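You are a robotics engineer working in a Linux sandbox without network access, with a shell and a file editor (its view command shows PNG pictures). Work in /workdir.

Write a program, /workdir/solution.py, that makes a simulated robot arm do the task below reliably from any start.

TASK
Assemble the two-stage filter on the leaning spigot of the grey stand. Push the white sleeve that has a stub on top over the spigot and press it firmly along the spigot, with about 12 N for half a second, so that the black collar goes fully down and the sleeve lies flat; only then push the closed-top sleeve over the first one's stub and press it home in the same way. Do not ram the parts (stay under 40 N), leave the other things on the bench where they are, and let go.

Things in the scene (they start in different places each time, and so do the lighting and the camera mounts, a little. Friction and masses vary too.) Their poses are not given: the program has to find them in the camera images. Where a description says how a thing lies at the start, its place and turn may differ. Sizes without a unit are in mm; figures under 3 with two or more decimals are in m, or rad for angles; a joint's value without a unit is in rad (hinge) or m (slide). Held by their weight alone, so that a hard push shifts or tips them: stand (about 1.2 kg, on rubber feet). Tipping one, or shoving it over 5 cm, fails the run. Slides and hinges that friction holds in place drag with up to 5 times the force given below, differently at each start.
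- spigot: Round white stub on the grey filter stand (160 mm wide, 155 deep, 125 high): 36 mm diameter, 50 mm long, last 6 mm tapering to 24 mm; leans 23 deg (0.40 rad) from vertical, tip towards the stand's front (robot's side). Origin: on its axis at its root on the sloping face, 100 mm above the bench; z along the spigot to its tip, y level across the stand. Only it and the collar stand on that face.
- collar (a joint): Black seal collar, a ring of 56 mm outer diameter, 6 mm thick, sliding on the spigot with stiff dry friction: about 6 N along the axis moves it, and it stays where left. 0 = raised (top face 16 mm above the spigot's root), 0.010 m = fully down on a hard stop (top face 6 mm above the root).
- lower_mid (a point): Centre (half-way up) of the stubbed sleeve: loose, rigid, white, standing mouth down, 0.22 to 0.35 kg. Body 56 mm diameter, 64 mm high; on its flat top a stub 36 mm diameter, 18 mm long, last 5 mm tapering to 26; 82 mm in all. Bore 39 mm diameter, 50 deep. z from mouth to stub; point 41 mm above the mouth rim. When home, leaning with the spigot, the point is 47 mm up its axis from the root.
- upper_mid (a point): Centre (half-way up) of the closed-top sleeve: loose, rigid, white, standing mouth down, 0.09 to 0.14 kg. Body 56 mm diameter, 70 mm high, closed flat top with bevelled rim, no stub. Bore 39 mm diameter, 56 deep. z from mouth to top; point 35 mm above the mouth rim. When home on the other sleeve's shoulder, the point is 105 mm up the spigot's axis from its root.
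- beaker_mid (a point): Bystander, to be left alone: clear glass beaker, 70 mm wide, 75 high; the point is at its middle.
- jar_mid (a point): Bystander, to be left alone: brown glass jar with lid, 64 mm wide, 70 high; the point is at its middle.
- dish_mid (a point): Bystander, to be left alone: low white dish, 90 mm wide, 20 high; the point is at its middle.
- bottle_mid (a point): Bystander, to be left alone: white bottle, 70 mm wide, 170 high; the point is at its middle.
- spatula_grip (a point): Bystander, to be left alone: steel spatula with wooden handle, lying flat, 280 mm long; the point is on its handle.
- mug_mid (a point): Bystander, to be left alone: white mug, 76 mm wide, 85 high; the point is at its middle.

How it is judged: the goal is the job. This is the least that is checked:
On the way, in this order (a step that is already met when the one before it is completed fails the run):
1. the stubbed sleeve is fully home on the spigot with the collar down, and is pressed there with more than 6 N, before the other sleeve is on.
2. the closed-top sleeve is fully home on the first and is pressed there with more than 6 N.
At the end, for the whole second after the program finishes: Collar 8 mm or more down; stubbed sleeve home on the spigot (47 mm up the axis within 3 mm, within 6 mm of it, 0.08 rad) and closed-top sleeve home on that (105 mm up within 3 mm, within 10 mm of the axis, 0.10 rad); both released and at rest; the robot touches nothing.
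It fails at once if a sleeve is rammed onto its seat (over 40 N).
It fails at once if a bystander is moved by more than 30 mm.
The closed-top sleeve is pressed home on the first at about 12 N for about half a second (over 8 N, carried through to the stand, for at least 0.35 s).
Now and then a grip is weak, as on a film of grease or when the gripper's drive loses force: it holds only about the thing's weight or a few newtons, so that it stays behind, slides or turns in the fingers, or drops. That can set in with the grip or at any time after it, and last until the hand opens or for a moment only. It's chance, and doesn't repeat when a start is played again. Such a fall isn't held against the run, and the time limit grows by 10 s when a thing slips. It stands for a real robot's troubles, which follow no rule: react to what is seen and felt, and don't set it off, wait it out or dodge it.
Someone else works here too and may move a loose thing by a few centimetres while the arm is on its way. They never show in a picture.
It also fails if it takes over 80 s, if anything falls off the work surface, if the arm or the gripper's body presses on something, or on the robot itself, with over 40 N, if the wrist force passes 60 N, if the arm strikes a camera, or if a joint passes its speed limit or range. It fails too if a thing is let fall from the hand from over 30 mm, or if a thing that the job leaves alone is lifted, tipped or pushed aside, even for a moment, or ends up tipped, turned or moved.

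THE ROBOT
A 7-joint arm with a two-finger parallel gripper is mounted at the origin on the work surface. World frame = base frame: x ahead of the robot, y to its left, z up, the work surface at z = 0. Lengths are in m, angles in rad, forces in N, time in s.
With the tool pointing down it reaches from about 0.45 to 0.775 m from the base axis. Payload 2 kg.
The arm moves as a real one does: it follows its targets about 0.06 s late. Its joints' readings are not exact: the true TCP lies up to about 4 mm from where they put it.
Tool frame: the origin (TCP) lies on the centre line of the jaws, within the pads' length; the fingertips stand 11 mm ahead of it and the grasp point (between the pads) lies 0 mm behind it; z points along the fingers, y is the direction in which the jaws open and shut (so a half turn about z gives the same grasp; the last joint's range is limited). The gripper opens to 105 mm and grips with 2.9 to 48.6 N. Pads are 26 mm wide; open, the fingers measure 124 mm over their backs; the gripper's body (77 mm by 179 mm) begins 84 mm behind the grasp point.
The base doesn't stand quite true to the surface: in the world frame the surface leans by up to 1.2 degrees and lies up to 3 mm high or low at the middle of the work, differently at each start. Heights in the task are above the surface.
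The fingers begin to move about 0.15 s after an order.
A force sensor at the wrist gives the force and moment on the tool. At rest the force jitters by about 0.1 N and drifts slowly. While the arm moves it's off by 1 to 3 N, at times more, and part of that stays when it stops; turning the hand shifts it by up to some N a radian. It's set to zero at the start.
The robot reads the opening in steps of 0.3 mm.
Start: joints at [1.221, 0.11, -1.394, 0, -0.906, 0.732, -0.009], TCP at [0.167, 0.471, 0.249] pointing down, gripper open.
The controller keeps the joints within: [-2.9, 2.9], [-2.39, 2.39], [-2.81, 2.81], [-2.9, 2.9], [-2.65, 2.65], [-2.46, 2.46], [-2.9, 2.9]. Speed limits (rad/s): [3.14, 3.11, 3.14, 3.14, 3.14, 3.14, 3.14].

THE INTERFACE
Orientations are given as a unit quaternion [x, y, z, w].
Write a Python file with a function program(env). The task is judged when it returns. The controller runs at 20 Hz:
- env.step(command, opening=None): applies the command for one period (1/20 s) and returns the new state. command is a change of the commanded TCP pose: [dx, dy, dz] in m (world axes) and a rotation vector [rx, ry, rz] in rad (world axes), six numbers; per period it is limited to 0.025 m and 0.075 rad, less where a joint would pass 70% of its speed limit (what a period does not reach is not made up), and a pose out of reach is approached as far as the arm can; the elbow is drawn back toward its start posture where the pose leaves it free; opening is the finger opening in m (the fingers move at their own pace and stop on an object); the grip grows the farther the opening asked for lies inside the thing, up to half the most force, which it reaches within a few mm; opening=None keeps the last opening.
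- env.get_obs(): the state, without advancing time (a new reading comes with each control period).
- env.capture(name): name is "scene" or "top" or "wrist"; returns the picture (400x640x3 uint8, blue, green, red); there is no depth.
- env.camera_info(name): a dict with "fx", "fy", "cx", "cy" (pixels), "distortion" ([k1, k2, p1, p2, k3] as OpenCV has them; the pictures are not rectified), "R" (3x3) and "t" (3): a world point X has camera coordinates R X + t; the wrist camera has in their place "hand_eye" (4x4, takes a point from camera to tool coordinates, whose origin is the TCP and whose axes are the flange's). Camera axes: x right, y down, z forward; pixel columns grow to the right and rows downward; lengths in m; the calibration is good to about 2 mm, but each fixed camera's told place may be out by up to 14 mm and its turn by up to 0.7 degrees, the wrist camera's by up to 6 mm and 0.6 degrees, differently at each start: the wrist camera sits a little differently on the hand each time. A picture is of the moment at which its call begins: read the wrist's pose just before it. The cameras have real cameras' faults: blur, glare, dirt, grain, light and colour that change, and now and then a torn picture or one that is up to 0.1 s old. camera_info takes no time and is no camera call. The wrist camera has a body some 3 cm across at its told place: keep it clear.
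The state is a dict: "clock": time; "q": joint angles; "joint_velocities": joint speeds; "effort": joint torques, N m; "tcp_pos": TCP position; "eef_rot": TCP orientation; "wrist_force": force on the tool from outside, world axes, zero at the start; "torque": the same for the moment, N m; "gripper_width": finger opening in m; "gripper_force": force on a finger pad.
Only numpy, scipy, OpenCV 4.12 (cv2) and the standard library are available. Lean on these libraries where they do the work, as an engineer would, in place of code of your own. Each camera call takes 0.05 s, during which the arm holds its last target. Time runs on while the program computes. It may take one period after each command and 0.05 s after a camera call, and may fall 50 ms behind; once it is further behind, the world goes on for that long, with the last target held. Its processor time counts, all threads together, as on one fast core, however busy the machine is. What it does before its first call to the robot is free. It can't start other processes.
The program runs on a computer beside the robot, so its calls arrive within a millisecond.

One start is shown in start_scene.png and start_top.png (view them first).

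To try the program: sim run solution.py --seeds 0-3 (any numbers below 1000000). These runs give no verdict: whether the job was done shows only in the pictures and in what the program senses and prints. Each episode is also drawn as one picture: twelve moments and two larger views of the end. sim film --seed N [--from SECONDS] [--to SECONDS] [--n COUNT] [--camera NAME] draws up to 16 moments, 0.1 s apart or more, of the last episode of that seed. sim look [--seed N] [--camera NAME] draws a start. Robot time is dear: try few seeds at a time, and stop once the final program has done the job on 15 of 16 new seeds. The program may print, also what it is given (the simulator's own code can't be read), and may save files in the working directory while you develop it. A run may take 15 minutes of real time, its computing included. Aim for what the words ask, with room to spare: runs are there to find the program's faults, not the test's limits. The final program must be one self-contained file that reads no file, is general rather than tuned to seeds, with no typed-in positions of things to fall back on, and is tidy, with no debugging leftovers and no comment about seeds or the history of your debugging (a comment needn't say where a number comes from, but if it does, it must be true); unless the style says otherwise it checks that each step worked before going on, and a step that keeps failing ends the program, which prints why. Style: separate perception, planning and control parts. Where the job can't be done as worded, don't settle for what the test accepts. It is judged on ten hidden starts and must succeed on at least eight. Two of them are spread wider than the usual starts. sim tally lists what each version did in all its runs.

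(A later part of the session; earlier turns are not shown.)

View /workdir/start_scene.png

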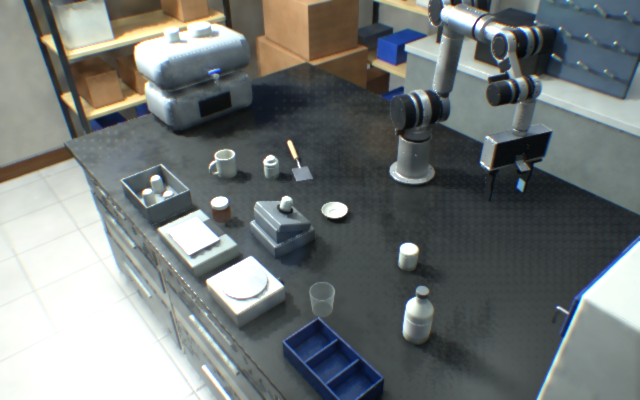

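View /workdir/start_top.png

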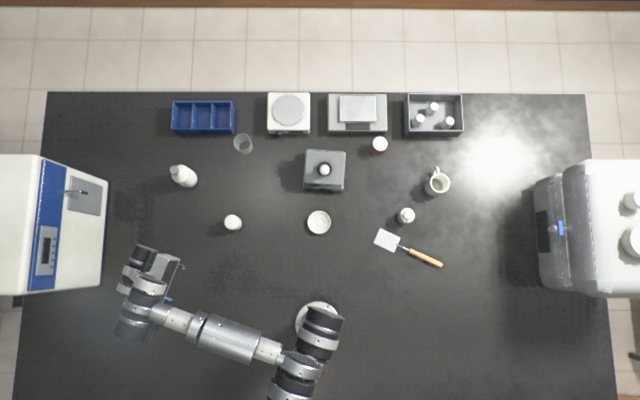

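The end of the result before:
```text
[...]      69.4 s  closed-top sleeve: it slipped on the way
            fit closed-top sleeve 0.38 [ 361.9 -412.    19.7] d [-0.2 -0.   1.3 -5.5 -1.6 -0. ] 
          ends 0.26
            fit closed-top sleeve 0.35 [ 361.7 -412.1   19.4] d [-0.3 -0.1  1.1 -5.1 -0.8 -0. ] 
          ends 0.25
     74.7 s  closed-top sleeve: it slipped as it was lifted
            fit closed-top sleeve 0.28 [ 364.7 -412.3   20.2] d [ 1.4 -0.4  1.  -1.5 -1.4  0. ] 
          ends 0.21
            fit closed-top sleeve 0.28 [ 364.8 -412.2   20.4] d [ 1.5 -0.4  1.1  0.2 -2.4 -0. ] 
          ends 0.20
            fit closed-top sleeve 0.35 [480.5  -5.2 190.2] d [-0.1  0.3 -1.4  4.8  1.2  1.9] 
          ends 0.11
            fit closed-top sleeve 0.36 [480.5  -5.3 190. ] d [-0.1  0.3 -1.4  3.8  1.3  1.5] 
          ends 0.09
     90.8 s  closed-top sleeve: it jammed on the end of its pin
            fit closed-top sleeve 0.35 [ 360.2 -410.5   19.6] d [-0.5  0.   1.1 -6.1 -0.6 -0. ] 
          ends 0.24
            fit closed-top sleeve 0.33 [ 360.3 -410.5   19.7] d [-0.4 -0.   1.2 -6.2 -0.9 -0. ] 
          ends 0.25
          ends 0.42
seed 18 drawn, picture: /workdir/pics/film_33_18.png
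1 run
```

```bash
cd /workdir; python3 dev/tr.py data/r_25732013909.pkl 44 50.2 3 | cut -c1-95; python3 dev/tr.py data/r_25732013909.pkl 59.0 61 2 | cut -c1-150; python3 dev/show.py data/r_25732013909.pkl 57 84
cat > dev/t5.py <<'E'
from lib import *
out=[]
D,cam,sh,st=load('data/r_25732013909.pkl')
for s in sh:
  if 57<s[2]['clock']<74:
    v=mk(cam,s);exp=pose([0,0,.0377],turn([0,np.pi,0]));print(s[2]['clock'],v.tool[:3,3],s[2]['gripper_width'])
    out.append(draw(v,[(CLOSED,v.tool@exp)] if s[2]['gripper_width']<.06 else [],2.4,(190,160,390,360)))
tile(out,4,'b.png')
E
export OMP_NUM_THREADS=1 OPENBLAS_NUM_THREADS=1; python3 dev/t5.py
```

View /workdir/a.png

View /workdir/b.png

```text
44.02 cmd [ 0.00  0.00  0.00] pos [ 0.00  0.00  0.00] F [-0.92  1.34 -8.86] M [-0.18  0.78 -0.1
44.17 cmd [ 0.00 -0.00  0.52] pos [ 0.00  0.01  0.51] F [-0.86  1.48 -8.78] M [-0.15  0.78 -0.1
44.32 cmd [ 0.00 -0.00  1.05] pos [-0.00  0.03  1.03] F [-0.79  1.47 -8.62] M [-0.14  0.76 -0.1
44.47 cmd [ 0.00 -0.00  1.57] pos [ 0.02  0.04  1.57] F [-0.93  1.75 -8.97] M [-0.16  0.78 -0.1
44.62 cmd [ 0.00 -0.00  2.10] pos [-0.02  0.05  2.04] F [ -0.65   1.67 -11.43] M [-0.18  0.83 -
44.77 cmd [ 0.00 -0.00  2.27] pos [-0.09  0.10  2.09] F [ -0.14   1.72 -14.07] M [-0.21  0.95 -
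44.92 cmd [ 0.00 -0.00  1.98] pos [-0.08  0.10  2.10] F [  0.01   1.68 -14.06] M [-0.21  0.95 -
45.07 cmd [ 0.00 -0.00  1.54] pos [-0.09  0.11  2.09] F [ -0.05   1.68 -14.10] M [-0.21  0.94 -
45.22 cmd [ 0.00 -0.00  1.11] pos [-0.10  0.10  2.09] F [ -0.13   1.68 -14.09] M [-0.21  0.95 -
45.37 cmd [ 0.00 -0.00  0.68] pos [-0.09  0.10  2.09] F [ -0.11   1.68 -14.28] M [-0.21  0.93 -
45.52 cmd [ 0.00 -0.00  0.23] pos [-0.09  0.10  2.09] F [ -0.01   1.77 -14.16] M [-0.21  0.94 -
45.67 cmd [-0.00  0.00 -0.22] pos [-0.09  0.10  2.09] F [ -0.12   1.60 -14.14] M [-0.21  0.95 -
45.82 cmd [-0.00  0.00 -0.66] pos [-0.09  0.10  2.09] F [ -0.13   1.62 -14.14] M [-0.21  0.96 -
45.97 cmd [-0.00  0.00 -1.11] pos [-0.09  0.10  2.09] F [ -0.08   1.68 -14.32] M [-0.22  0.93 -
46.12 cmd [-0.00  0.00 -1.55] pos [-0.09  0.10  2.09] F [ -0.05   1.61 -14.12] M [-0.21  0.96 -
46.27 cmd [-0.00  0.00 -1.99] pos [-0.09  0.10  2.09] F [ -0.13   1.66 -14.04] M [-0.21  0.95 -
46.42 cmd [-0.00  0.00 -1.94] pos [-0.11  0.08  2.00] F [-0.04  1.41 -8.19] M [-0.11  0.91 -0.1
46.57 cmd [-0.00  0.00 -1.57] pos [-0.11  0.08  2.00] F [-0.04  1.52 -8.16] M [-0.12  0.90 -0.1
46.72 cmd [-0.00  0.00 -1.21] pos [-0.11  0.08  2.01] F [-0.34  1.35 -8.20] M [-0.11  0.91 -0.1
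46.87 cmd [-0.00  0.00 -0.85] pos [-0.12  0.08  2.00] F [-0.05  1.43 -8.12] M [-0.11  0.89 -0.1
47.02 cmd [-0.00  0.00 -0.47] pos [-0.12  0.09  2.00] F [-0.06  1.43 -7.99] M [-0.10  0.88 -0.1
47.17 cmd [-0.00  0.00 -0.09] pos [-0.12  0.08  2.00] F [-0.12  1.44 -8.13] M [-0.11  0.89 -0.1
47.32 cmd [ 0.00 -0.00  0.27] pos [-0.11  0.08  2.00] F [-0.20  1.53 -8.23] M [-0.12  0.91 -0.1
47.47 cmd [ 0.00 -0.00  0.63] pos [-0.11  0.08  2.01] F [-0.08  1.27 -8.05] M [-0.08  0.91 -0.1
47.62 cmd [ 0.00 -0.00  1.01] pos [-0.11  0.08  2.01] F [-0.25  1.37 -8.08] M [-0.09  0.88 -0.1
47.77 cmd [ 0.00 -0.00  1.40] pos [-0.11  0.08  2.00] F [-0.21  1.50 -8.25] M [-0.10  0.89 -0.1
47.92 cmd [ 0.00 -0.00  1.76] pos [-0.11  0.08  2.00] F [-0.15  1.44 -8.25] M [-0.11  0.90 -0.1
48.07 cmd [ 0.00 -0.00  2.13] pos [-0.11  0.08  2.01] F [-0.16  1.53 -8.10] M [-0.13  0.92 -0.1
48.22 cmd [ 0.00 -0.00  2.11] pos [-0.09  0.10  2.09] F [ -0.22   1.71 -14.15] M [-0.22  0.96 -
48.37 cmd [ 0.00 -0.00  1.67] pos [-0.09  0.10  2.09] F [  0.08   1.66 -14.12] M [-0.22  0.95 -
48.52 cmd [ 0.00 -0.00  1.23] pos [-0.09  0.11  2.09] F [  0.13   1.63 -14.22] M [-0.22  0.92 -
48.67 cmd [ 0.00 -0.00  0.80] pos [-0.08  0.10  2.10] F [ -0.30   1.73 -14.10] M [-0.22  0.94 -
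48.82 cmd [ 0.00 -0.00  0.36] pos [-0.09  0.10  2.09] F [ -0.10   1.79 -14.16] M [-0.21  0.93 -
48.97 cmd [-0.00  0.00 -0.07] pos [-0.09  0.10  2.09] F [ -0.03   1.65 -14.12] M [-0.21  0.94 -
49.12 cmd [-0.00  0.00 -0.51] pos [-0.10  0.10  2.08] F [ -0.12   1.62 -14.22] M [-0.21  0.94 -
49.27 cmd [-0.00  0.00 -0.95] pos [-0.09  0.10  2.09] F [ -0.08   1.61 -13.99] M [-0.22  0.94 -
49.42 cmd [-0.00  0.00 -1.38] pos [-0.09  0.11  2.09] F [ -0.09   1.68 -14.06] M [-0.22  0.95 -
49.57 cmd [-0.00  0.00 -1.82] pos [-0.09  0.10  2.09] F [ -0.12   1.67 -14.15] M [-0.20  0.94 -
49.72 cmd [-0.00  0.00 -2.05] pos [-0.12  0.09  2.00] F [-0.02  1.47 -7.97] M [-0.11  0.91 -0.1
49.87 cmd [-0.00  0.00 -2.11] pos [-0.11  0.08  2.00] F [-0.06  1.37 -8.01] M [-0.11  0.92 -0.1
50.02 cmd [ -0.01   0.01 -12.16] pos [ 0.99 -0.97 -0.46] F [-2.50  2.27  1.98] M [-0.08  0.30 -
50.17 cmd [ -0.04   0.04 -34.70] pos [  3.12  -3.93 -21.15] F [-1.80  1.45  0.74] M [-0.04  0.3
59.02 cmd [ 0.00  0.00  0.00] pos [ 0.00  0.00  0.00] F [-1.78  1.10  0.03] M [-0.03  0.01 -0.07] w 81.9 g 0.0
59.12 cmd [ 0.05  0.02  2.38] pos [-0.08  0.09  0.45] F [-1.74  1.05 -0.33] M [ 0.00  0.02 -0.07] w 81.9 g 0.0
59.22 cmd [ 0.20  0.09  8.88] pos [-0.39 -0.08  2.53] F [-2.00  1.33 -0.73] M [-0.00  0.01 -0.08] w 81.9 g 0.0
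59.32 cmd [  0.40   0.18  17.59] pos [-0.78 -0.35  9.24] F [-2.37  1.07 -0.02] M [ 0.00 -0.01 -0.07] w 81.9 g 0.0
59.42 cmd [  0.61   0.27  26.47] pos [  0.18   0.31  19.87] F [-2.08  1.35  0.73] M [-0.01 -0.02 -0.08] w 81.9 g 0.0
59.52 cmd [  0.81   0.36  35.34] pos [  0.81   0.74  30.12] F [-2.24  1.86 -0.16] M [-0.02  0.01 -0.06] w 81.9 g 0.0
59.62 cmd [  1.01   0.45  44.22] pos [  1.01   0.85  39.43] F [-1.60  1.88 -0.40] M [-0.01  0.01 -0.07] w 81.9 g 0.0
59.72 cmd [  1.21   0.54  52.93] pos [  1.14   0.94  48.41] F [-2.51  0.82 -0.59] M [-0.01 -0.00 -0.09] w 81.9 g 0.0
59.82 cmd [  1.36   0.61  59.42] pos [  1.52   1.19  56.68] F [-1.70  1.71  0.40] M [-0.02  0.01 -0.09] w 81.9 g 0.0
59.92 cmd [  1.42   0.63  61.81] pos [  1.97   1.51  61.68] F [-1.47  1.37  0.28] M [-0.02  0.02 -0.09] w 81.9 g 0.0
60.02 cmd [  1.42   0.63  61.97] pos [  1.76   1.36  62.41] F [-2.13  1.30 -0.30] M [-0.00 -0.02 -0.09] w 81.9 g 0.0
60.12 cmd [  1.42   0.63  61.97] pos [  1.73   1.33  62.41] F [-2.07  1.23 -0.32] M [-0.01 -0.00 -0.08] w 81.9 g 0.0
60.22 cmd [  1.42   0.63  61.97] pos [  1.74   1.34  62.42] F [-2.03  1.25 -0.37] M [-0.01 -0.00 -0.08] w 81.9 g 0.0
60.32 cmd [  1.42   0.63  61.97] pos [  1.73   1.34  62.42] F [-1.98  1.35 -0.29] M [ 0.01  0.00 -0.06] w 81.9 g 0.0
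60.42 cmd [  1.42   0.63  61.97] pos [  1.74   1.33  62.42] F [-2.03  1.22 -0.42] M [-0.02 -0.02 -0.08] w 71.3 g 0.0
60.52 cmd [  1.42   0.63  61.97] pos [  1.49   1.18  62.40] F [-3.22  1.13 -0.25] M [-0.47 -0.11 -0.10] w 54.7 g 7.3
60.62 cmd [  1.42   0.63  61.75] pos [  1.48   1.17  62.40] F [-1.88  1.28 -1.19] M [-0.08 -0.01 -0.10] w 54.7 g 24.2
60.72 cmd [  1.42   0.63  58.53] pos [  1.48   1.17  62.40] F [-1.92  1.06 -1.24] M [-0.07  0.00 -0.07] w 54.7 g 24.2
60.82 cmd [  1.41   0.63  50.94] pos [  2.65   1.98  60.01] F [-1.96  1.42  1.99] M [-0.02  0.02 -0.07] w 54.7 g 24.2
60.92 cmd [  1.40   0.63  45.16] pos [  2.60   1.96  50.96] F [-1.37  1.18  0.64] M [-0.02  0.03 -0.08] w 54.7 g 24.2
57.8667 [ 0.327 -0.387  0.209] 0.0819
58.9167 [ 0.367 -0.414  0.099] 0.0819
61.2167 [ 0.366 -0.413  0.056] 0.054683999999999996
63.8167 [ 0.467 -0.     0.226] 0.054432
63.8667 [ 0.467 -0.     0.225] 0.054432
69.9667 [ 0.365 -0.412  0.098] 0.0819
72.2667 [ 0.362 -0.412  0.056] 0.054432
72.3167 [ 0.362 -0.412  0.056] 0.054432
```

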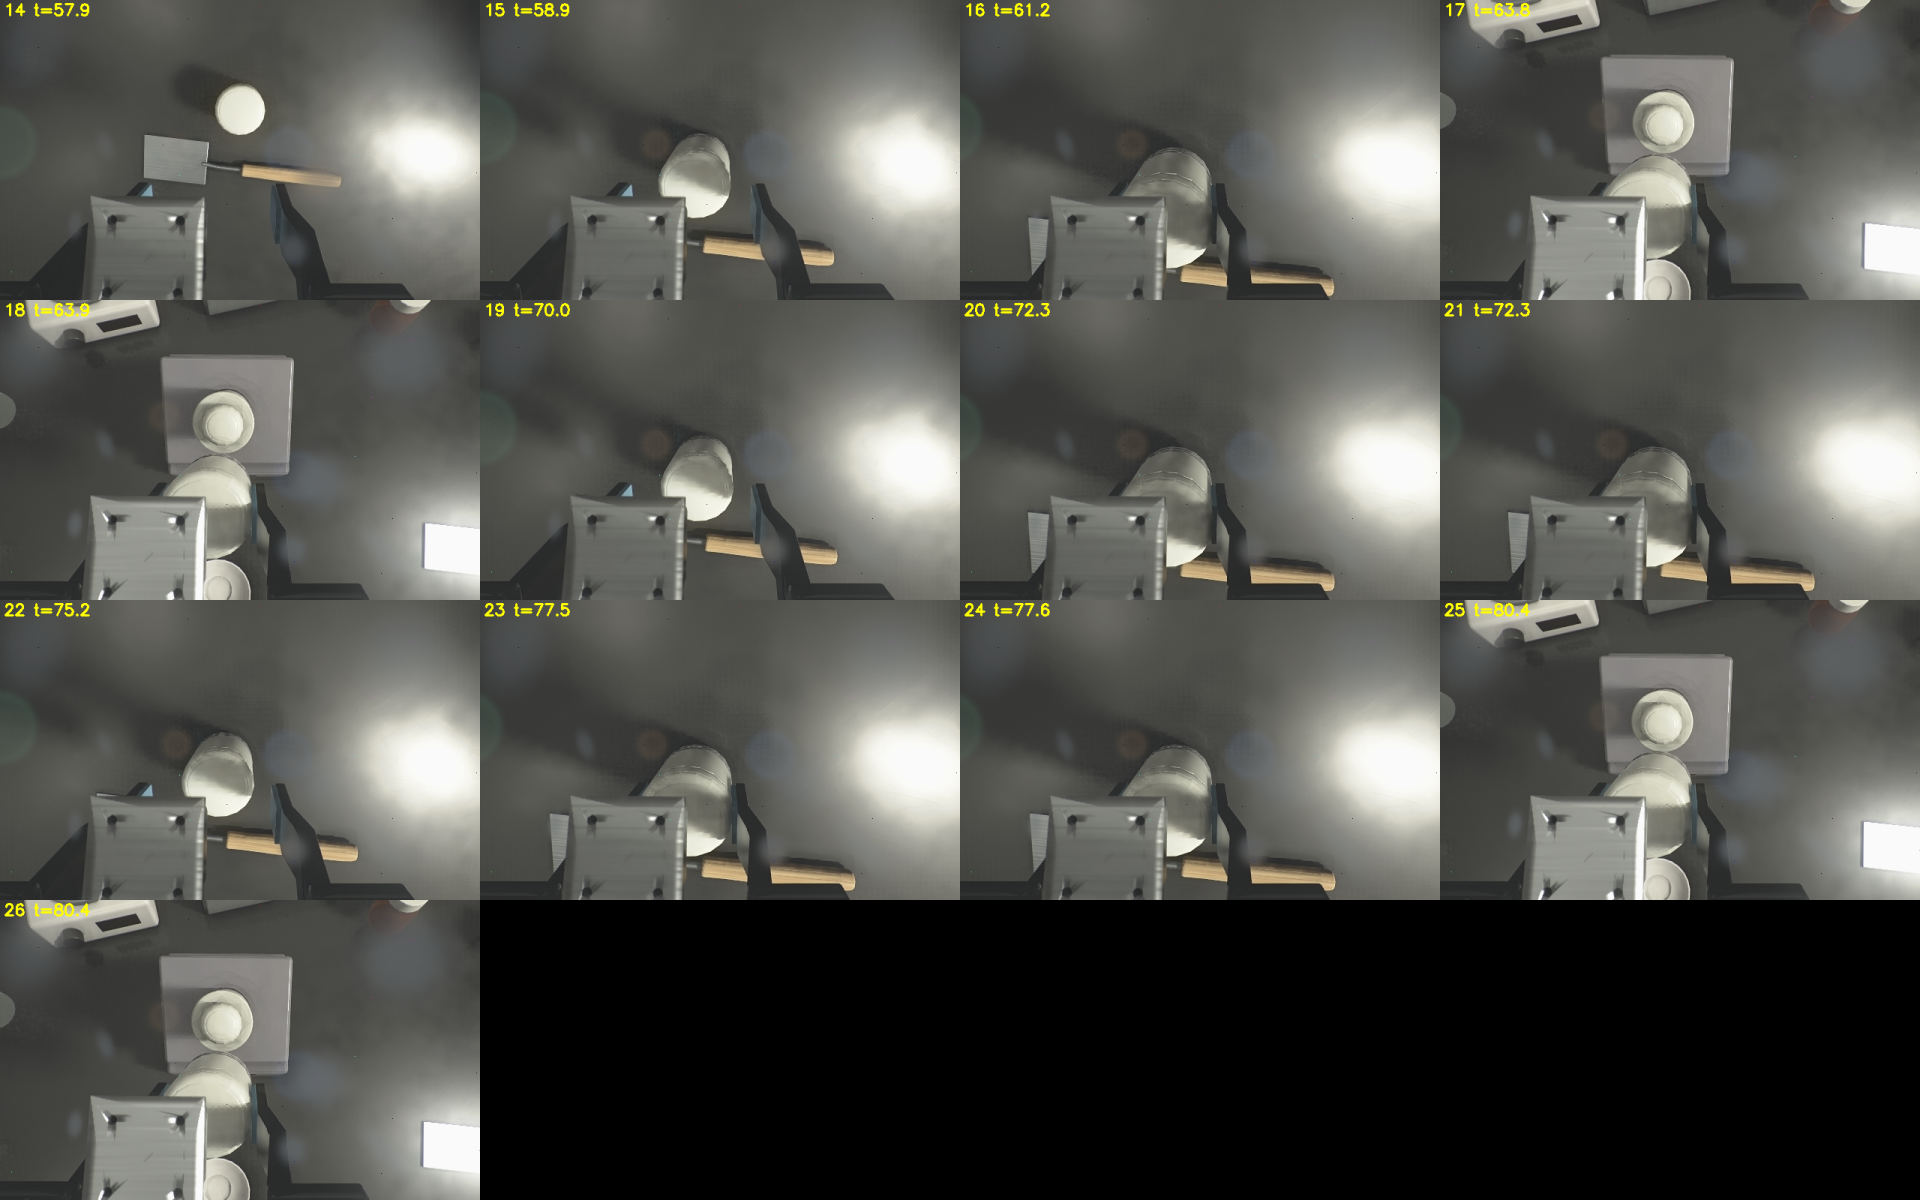

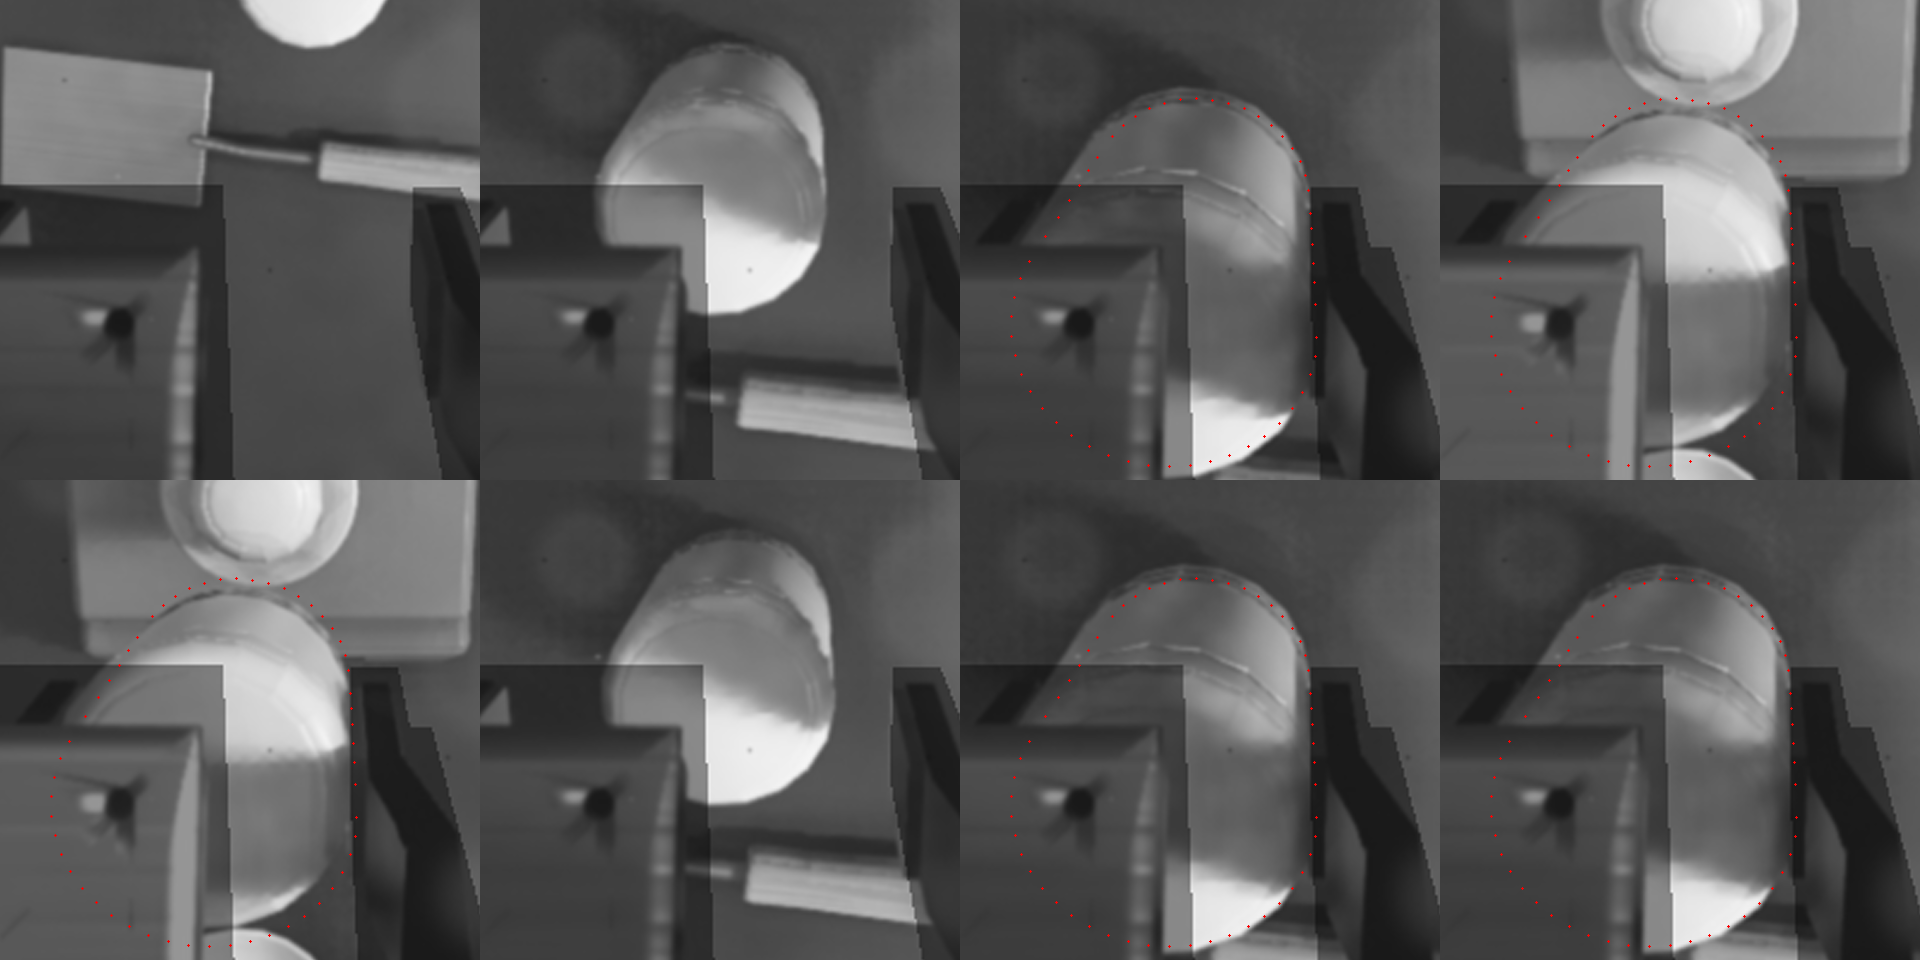

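```bash
cd /workdir; cat > dev/t8.py <<'E'
from lib import *
for f in sorted(glob.glob('data/r_2[45]*')):
    D,cam,sh,st=load(f);rows=[];last=-9;seen_press=False
    tp=[o['clock'] for _,_,o in D['steps'] if o['gripper_width']<.003 and o['gripper_force']>4]
    tp=tp[0] if tp else 999
    for s in sh:
        o=s[2]
        if not .05<o['gripper_width']<.06 or o['clock']-last<.3: continue
        last=o['clock'];T=tool(o)
        if T[2,2]>-.88: continue
        shape=STUBBED if o['clock']<tp else CLOSED
        v=mk(cam,s);exp=pose([0,0,.0377],turn([0,np.pi,0]))
        c=[v.search(shape,v.tool@pose(rotation=turn([0,a,0]))@exp,np.vstack([grid(.004,.001)+[0,0,y] for y in(-.0015,0,.0015)])@v.tool[:3,[0,2,1]].T) for a in np.arange(-.4,.41,.03)]
        b=best(c);r=fit(shape,b.place,[v],[.0025]*3+[.03]*3,(3,2));h=inverse(v.tool)@r.place
        m=apply(h,.038*UP)*1e3
        rows.append('%s%s w%.1f a%5.2f x%4.1f z%4.1f s%.2f'%(shape.name[0],'L' if T[2,3]<.1 else 'S',o['gripper_width']*1e3,-h[0,2],m[0],m[2],r.score))
    print(f[7:13],' | '.join(rows[:6]))
E
export OMP_NUM_THREADS=1 OPENBLAS_NUM_THREADS=1; python3 dev/t8.py;  python3 dev/tr.py data/r_25732013909.pkl 61.2 63.9 3 | cut -c1-6,60-150
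```

```text
241974 sL w56.2 a 0.02 x-2.0 z-4.4 s0.68 | sS w56.2 a 0.06 x 1.6 z 0.5 s0.61 | cL w56.4 a-0.01 x-1.3 z-1.4 s0.62 | cS w56.4 a 0.07 x-0.4 z-1.6 s0.73
241974 sL w56.2 a-0.00 x-1.3 z-1.8 s0.72 | sS w56.2 a-0.04 x 0.5 z 1.2 s0.64 | cL w55.7 a 0.01 x-2.5 z-3.2 s0.86 | cS w55.7 a 0.03 x 1.8 z 1.7 s0.70
241974 sL w55.9 a 0.01 x-1.0 z-2.2 s0.76 | sS w55.9 a-0.03 x 1.4 z 2.1 s0.71 | cL w55.9 a-0.00 x-1.1 z-1.7 s0.82 | cS w55.9 a-0.01 x-0.9 z-1.4 s0.73
241974 sL w55.2 a-0.01 x-0.1 z-1.5 s0.76 | sS w55.2 a-0.03 x 1.3 z 1.6 s0.61 | cL w56.4 a 0.02 x-1.1 z-3.5 s0.81 | cS w56.4 a 0.05 x 2.1 z-0.7 s0.76
244347 sL w55.7 a 0.01 x-1.2 z-1.7 s0.66 | sS w55.7 a 0.04 x 2.2 z 0.7 s0.72 | cL w55.4 a 0.01 x-1.0 z-2.6 s0.87 | cS w55.4 a 0.01 x-0.9 z-2.3 s0.84
244347 sL w55.9 a-0.01 x-2.4 z-5.0 s0.59 | sS w55.9 a-0.01 x-2.5 z-5.3 s0.74 | cL w55.9 a 0.11 x-2.6 z 2.5 s0.83 | cS w55.9 a 0.05 x-0.9 z 2.8 s0.76
244367 sL w54.9 a-0.01 x 1.3 z 0.6 s0.54 | sS w54.9 a 0.04 x 0.6 z-1.8 s0.50 | cL w54.9 a 0.00 x-0.2 z-2.6 s0.61 | cS w54.9 a 0.03 x 3.8 z 2.1 s0.59 | cL w56.2 a-0.06 x 2.0 z-0.1 s0.61 | cS w56.2 a 0.01 x 3.6 z 0.9 s0.55
244370 sL w54.9 a-0.02 x 0.8 z 1.5 s0.69 | sS w54.9 a-0.03 x 0.9 z 1.4 s0.59 | cL w55.4 a-0.03 x 0.9 z 1.4 s0.77 | cS w55.4 a-0.01 x-0.2 z-0.5 s0.53
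244961 sL w54.9 a 0.02 x-0.5 z-1.6 s0.79 | sS w54.9 a-0.02 x 1.3 z 1.7 s0.70 | cL w55.2 a-0.07 x 2.4 z 2.3 s0.84 | cS w55.2 a 0.16 x-2.7 z-4.4 s0.64
245042 sL w56.4 a-0.03 x 0.3 z 1.1 s0.75 | sS w56.4 a-0.03 x 0.3 z 1.1 s0.67 | cL w54.7 a-0.05 x 1.6 z 2.2 s0.76 | cS w54.7 a 0.11 x-0.5 z-3.0 s0.63
246175 sL w54.9 a 0.02 x-0.6 z-1.7 s0.79 | sL w55.2 a 0.03 x 1.6 z 2.1 s0.71 | sS w55.2 a 0.00 x 2.9 z 4.1 s0.71 | cL w55.2 a 0.01 x 0.3 z-0.6 s0.86 | cS w55.2 a 0.12 x-0.8 z-5.0 s0.62
247034 sL w56.4 a-0.04 x 0.4 z 1.3 s0.75 | sS w56.4 a-0.00 x-1.2 z-1.2 s0.68 | cL w54.7 a-0.04 x 0.5 z 0.2 s0.79 | cL w54.9 a 0.01 x-1.2 z-3.2 s0.76 | cS w54.9 a 0.01 x-1.0 z-2.9 s0.65 | cL w55.9 a 0.01 x-1.3 z-2.0 s0.79
249248 sL w56.4 a 0.00 x-1.3 z-1.5 s0.76 | sS w56.4 a-0.00 x-1.1 z-1.0 s0.68 | cL w54.7 a-0.04 x 1.6 z 2.6 s0.77
249263 sL w56.2 a 0.02 x-1.1 z-1.6 s0.65 | sS w56.2 a 0.02 x-0.9 z-1.0 s0.61 | cL w55.7 a 0.02 x-2.2 z-5.0 s0.77
249263 sL w55.2 a-0.00 x-1.2 z-2.5 s0.77 | sS w55.2 a 0.07 x 0.7 z-3.2 s0.53 | cL w55.2 a-0.01 x-1.6 z-2.7 s0.87 | cL w56.4 a-0.10 x-2.6 z-1.1 s0.63 | cL w56.4 a-0.04 x-3.2 z-5.5 s0.73 | cS w56.4 a-0.17 x 3.9 z-5.2 s0.60
250825 sL w56.2 a 0.02 x-1.0 z-1.3 s0.63 | sS w56.2 a 0.04 x 0.7 z 0.8 s0.64 | cL w55.7 a 0.01 x-1.1 z-2.8 s0.74 | cL w56.4 a-0.32 x-0.4 z-4.8 s0.43 | cL w56.4 a-0.17 x 4.5 z 2.6 s0.94 | cS w56.4 a 0.03 x 1.0 z-3.2 s0.72
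250825 sL w56.4 a-0.00 x-1.1 z-1.2 s0.78 | sS w56.4 a-0.00 x-1.1 z-1.0 s0.66 | cL w54.7 a-0.04 x 1.8 z 2.5 s0.77 | cL w54.7 a 0.02 x-2.1 z-3.4 s0.87 | cS w54.7 a-0.01 x-0.4 z-0.5 s0.67
250841 sL w54.9 a-0.00 x-1.4 z-1.3 s0.63 | sS w54.9 a 0.13 x 1.2 z-1.6 s0.56 | sL w55.7 a 0.04 x-3.7 z 3.8 s0.51 | sL w54.9 a 0.01 x-1.6 z-2.4 s0.64 | sS w54.9 a 0.07 x-0.7 z-5.3 s0.52 | cL w54.9 a-0.07 x 1.9 z 3.0 s0.80
253626 sL w55.2 a-0.02 x 0.7 z 0.1 s0.64 | sS w55.2 a-0.05 x 2.0 z 2.5 s0.56 | cL w54.9 a 0.01 x-0.8 z-2.3 s0.65
253627 sL w55.2 a-0.04 x 1.7 z 3.2 s0.74 | sS w55.2 a 0.03 x 3.9 z 5.2 s0.61 | cL w55.9 a-0.08 x 2.7 z 3.7 s0.75 | cL w56.4 a 0.03 x-2.4 z-4.2 s0.80 | cS w56.4 a 0.07 x 1.6 z 0.5 s0.77
254780 sL w54.9 a-0.00 x-1.5 z-2.1 s0.72 | sL w55.4 a 0.04 x 1.4 z-1.6 s0.63 | sS w55.4 a 0.03 x 3.2 z 2.8 s0.56
254780 sL w55.2 a 0.01 x-1.1 z-1.9 s0.79 | sL w56.2 a-0.03 x 0.4 z 0.5 s0.67 | sS w56.2 a-0.02 x-0.1 z-0.3 s0.76 | cL w55.2 a 0.02 x-1.9 z-3.3 s0.74 | cS w55.2 a 0.02 x-1.6 z-2.8 s0.79
256233 sL w55.2 a 0.07 x 1.0 z-2.2 s0.61 | sS w55.2 a 0.03 x 4.0 z 3.1 s0.56 | cL w54.9 a 0.06 x-1.1 z-3.6 s0.62 | cL w54.9 a 0.05 x-1.1 z-4.2 s0.68 | cS w54.9 a 0.03 x-0.0 z-2.3 s0.78
257320 sL w54.9 a-0.00 x-1.4 z-1.9 s0.73 | sL w55.7 a 0.00 x-1.2 z-2.6 s0.75 | sS w55.7 a 0.02 x 4.4 z 4.3 s0.55 | cL w54.7 a-0.12 x-0.6 z-3.7 s0.79 | cS w54.4 a 0.17 x-1.2 z 0.3 s0.72 | cL w54.4 a-0.11 x-1.0 z-2.6 s0.73
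61.22 .85  1.14  1.45] M [-0.01  0.04 -0.06] w 54.7 g 24.2
61.42 .58  1.42  2.77] M [-0.02 -0.01 -0.08] w 54.7 g 24.2
61.57  F [-1.12  0.40  1.86] M [-0.02  0.04 -0.10] w 54.7 g 24.2
61.72  F [-1.11  1.29  1.66] M [-0.01  0.00 -0.08] w 54.7 g 11.4
61.87 16.09] F [-1.56  1.18  0.41] M [ 0.01 -0.01 -0.08] w 54.7 g 11.3
62.02 47.60] F [-2.90 -1.91 -0.89] M [ 0.20  0.00 -0.08] w 54.7 g 11.3
62.17 56.75] F [-0.63  2.02  1.22] M [-0.02  0.07 -0.07] w 54.7 g 11.3
62.32 60.74] F [-1.47  0.55  1.81] M [-0.01  0.13 -0.09] w 54.7 g 11.3
62.47 65.38] F [-3.65  1.84  1.17] M [-0.01  0.16 -0.10] w 54.7 g 11.3
62.62 69.94] F [-2.58  0.80  1.92] M [-0.00  0.20 -0.10] w 54.7 g 11.3
62.77 74.59] F [-2.35  0.27  0.63] M [-0.03  0.24 -0.11] w 54.7 g 11.3
62.92 79.06] F [-1.85  0.83  0.94] M [-0.01  0.30 -0.08] w 54.7 g 11.3
63.07 82.80] F [-2.38  1.54  1.31] M [-0.03  0.33 -0.09] w 54.7 g 11.3
63.22 86.97] F [-3.32  2.11  1.08] M [-0.02  0.38 -0.12] w 54.7 g 11.2
63.37 89.81] F [-3.32  2.66  1.32] M [-0.09  0.40 -0.16] w 54.7 g 11.3
63.52 81.83] F [-2.21  1.96  0.81] M [-0.12  0.46 -0.14] w 54.7 g 11.3
63.67 71.48] F [-2.49  1.09  1.25] M [-0.02  0.43 -0.08] w 54.7 g 11.0
63.82 70.34] F [-2.79  1.50  0.99] M [-0.02  0.43 -0.11] w 54.4 g 24.2
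```

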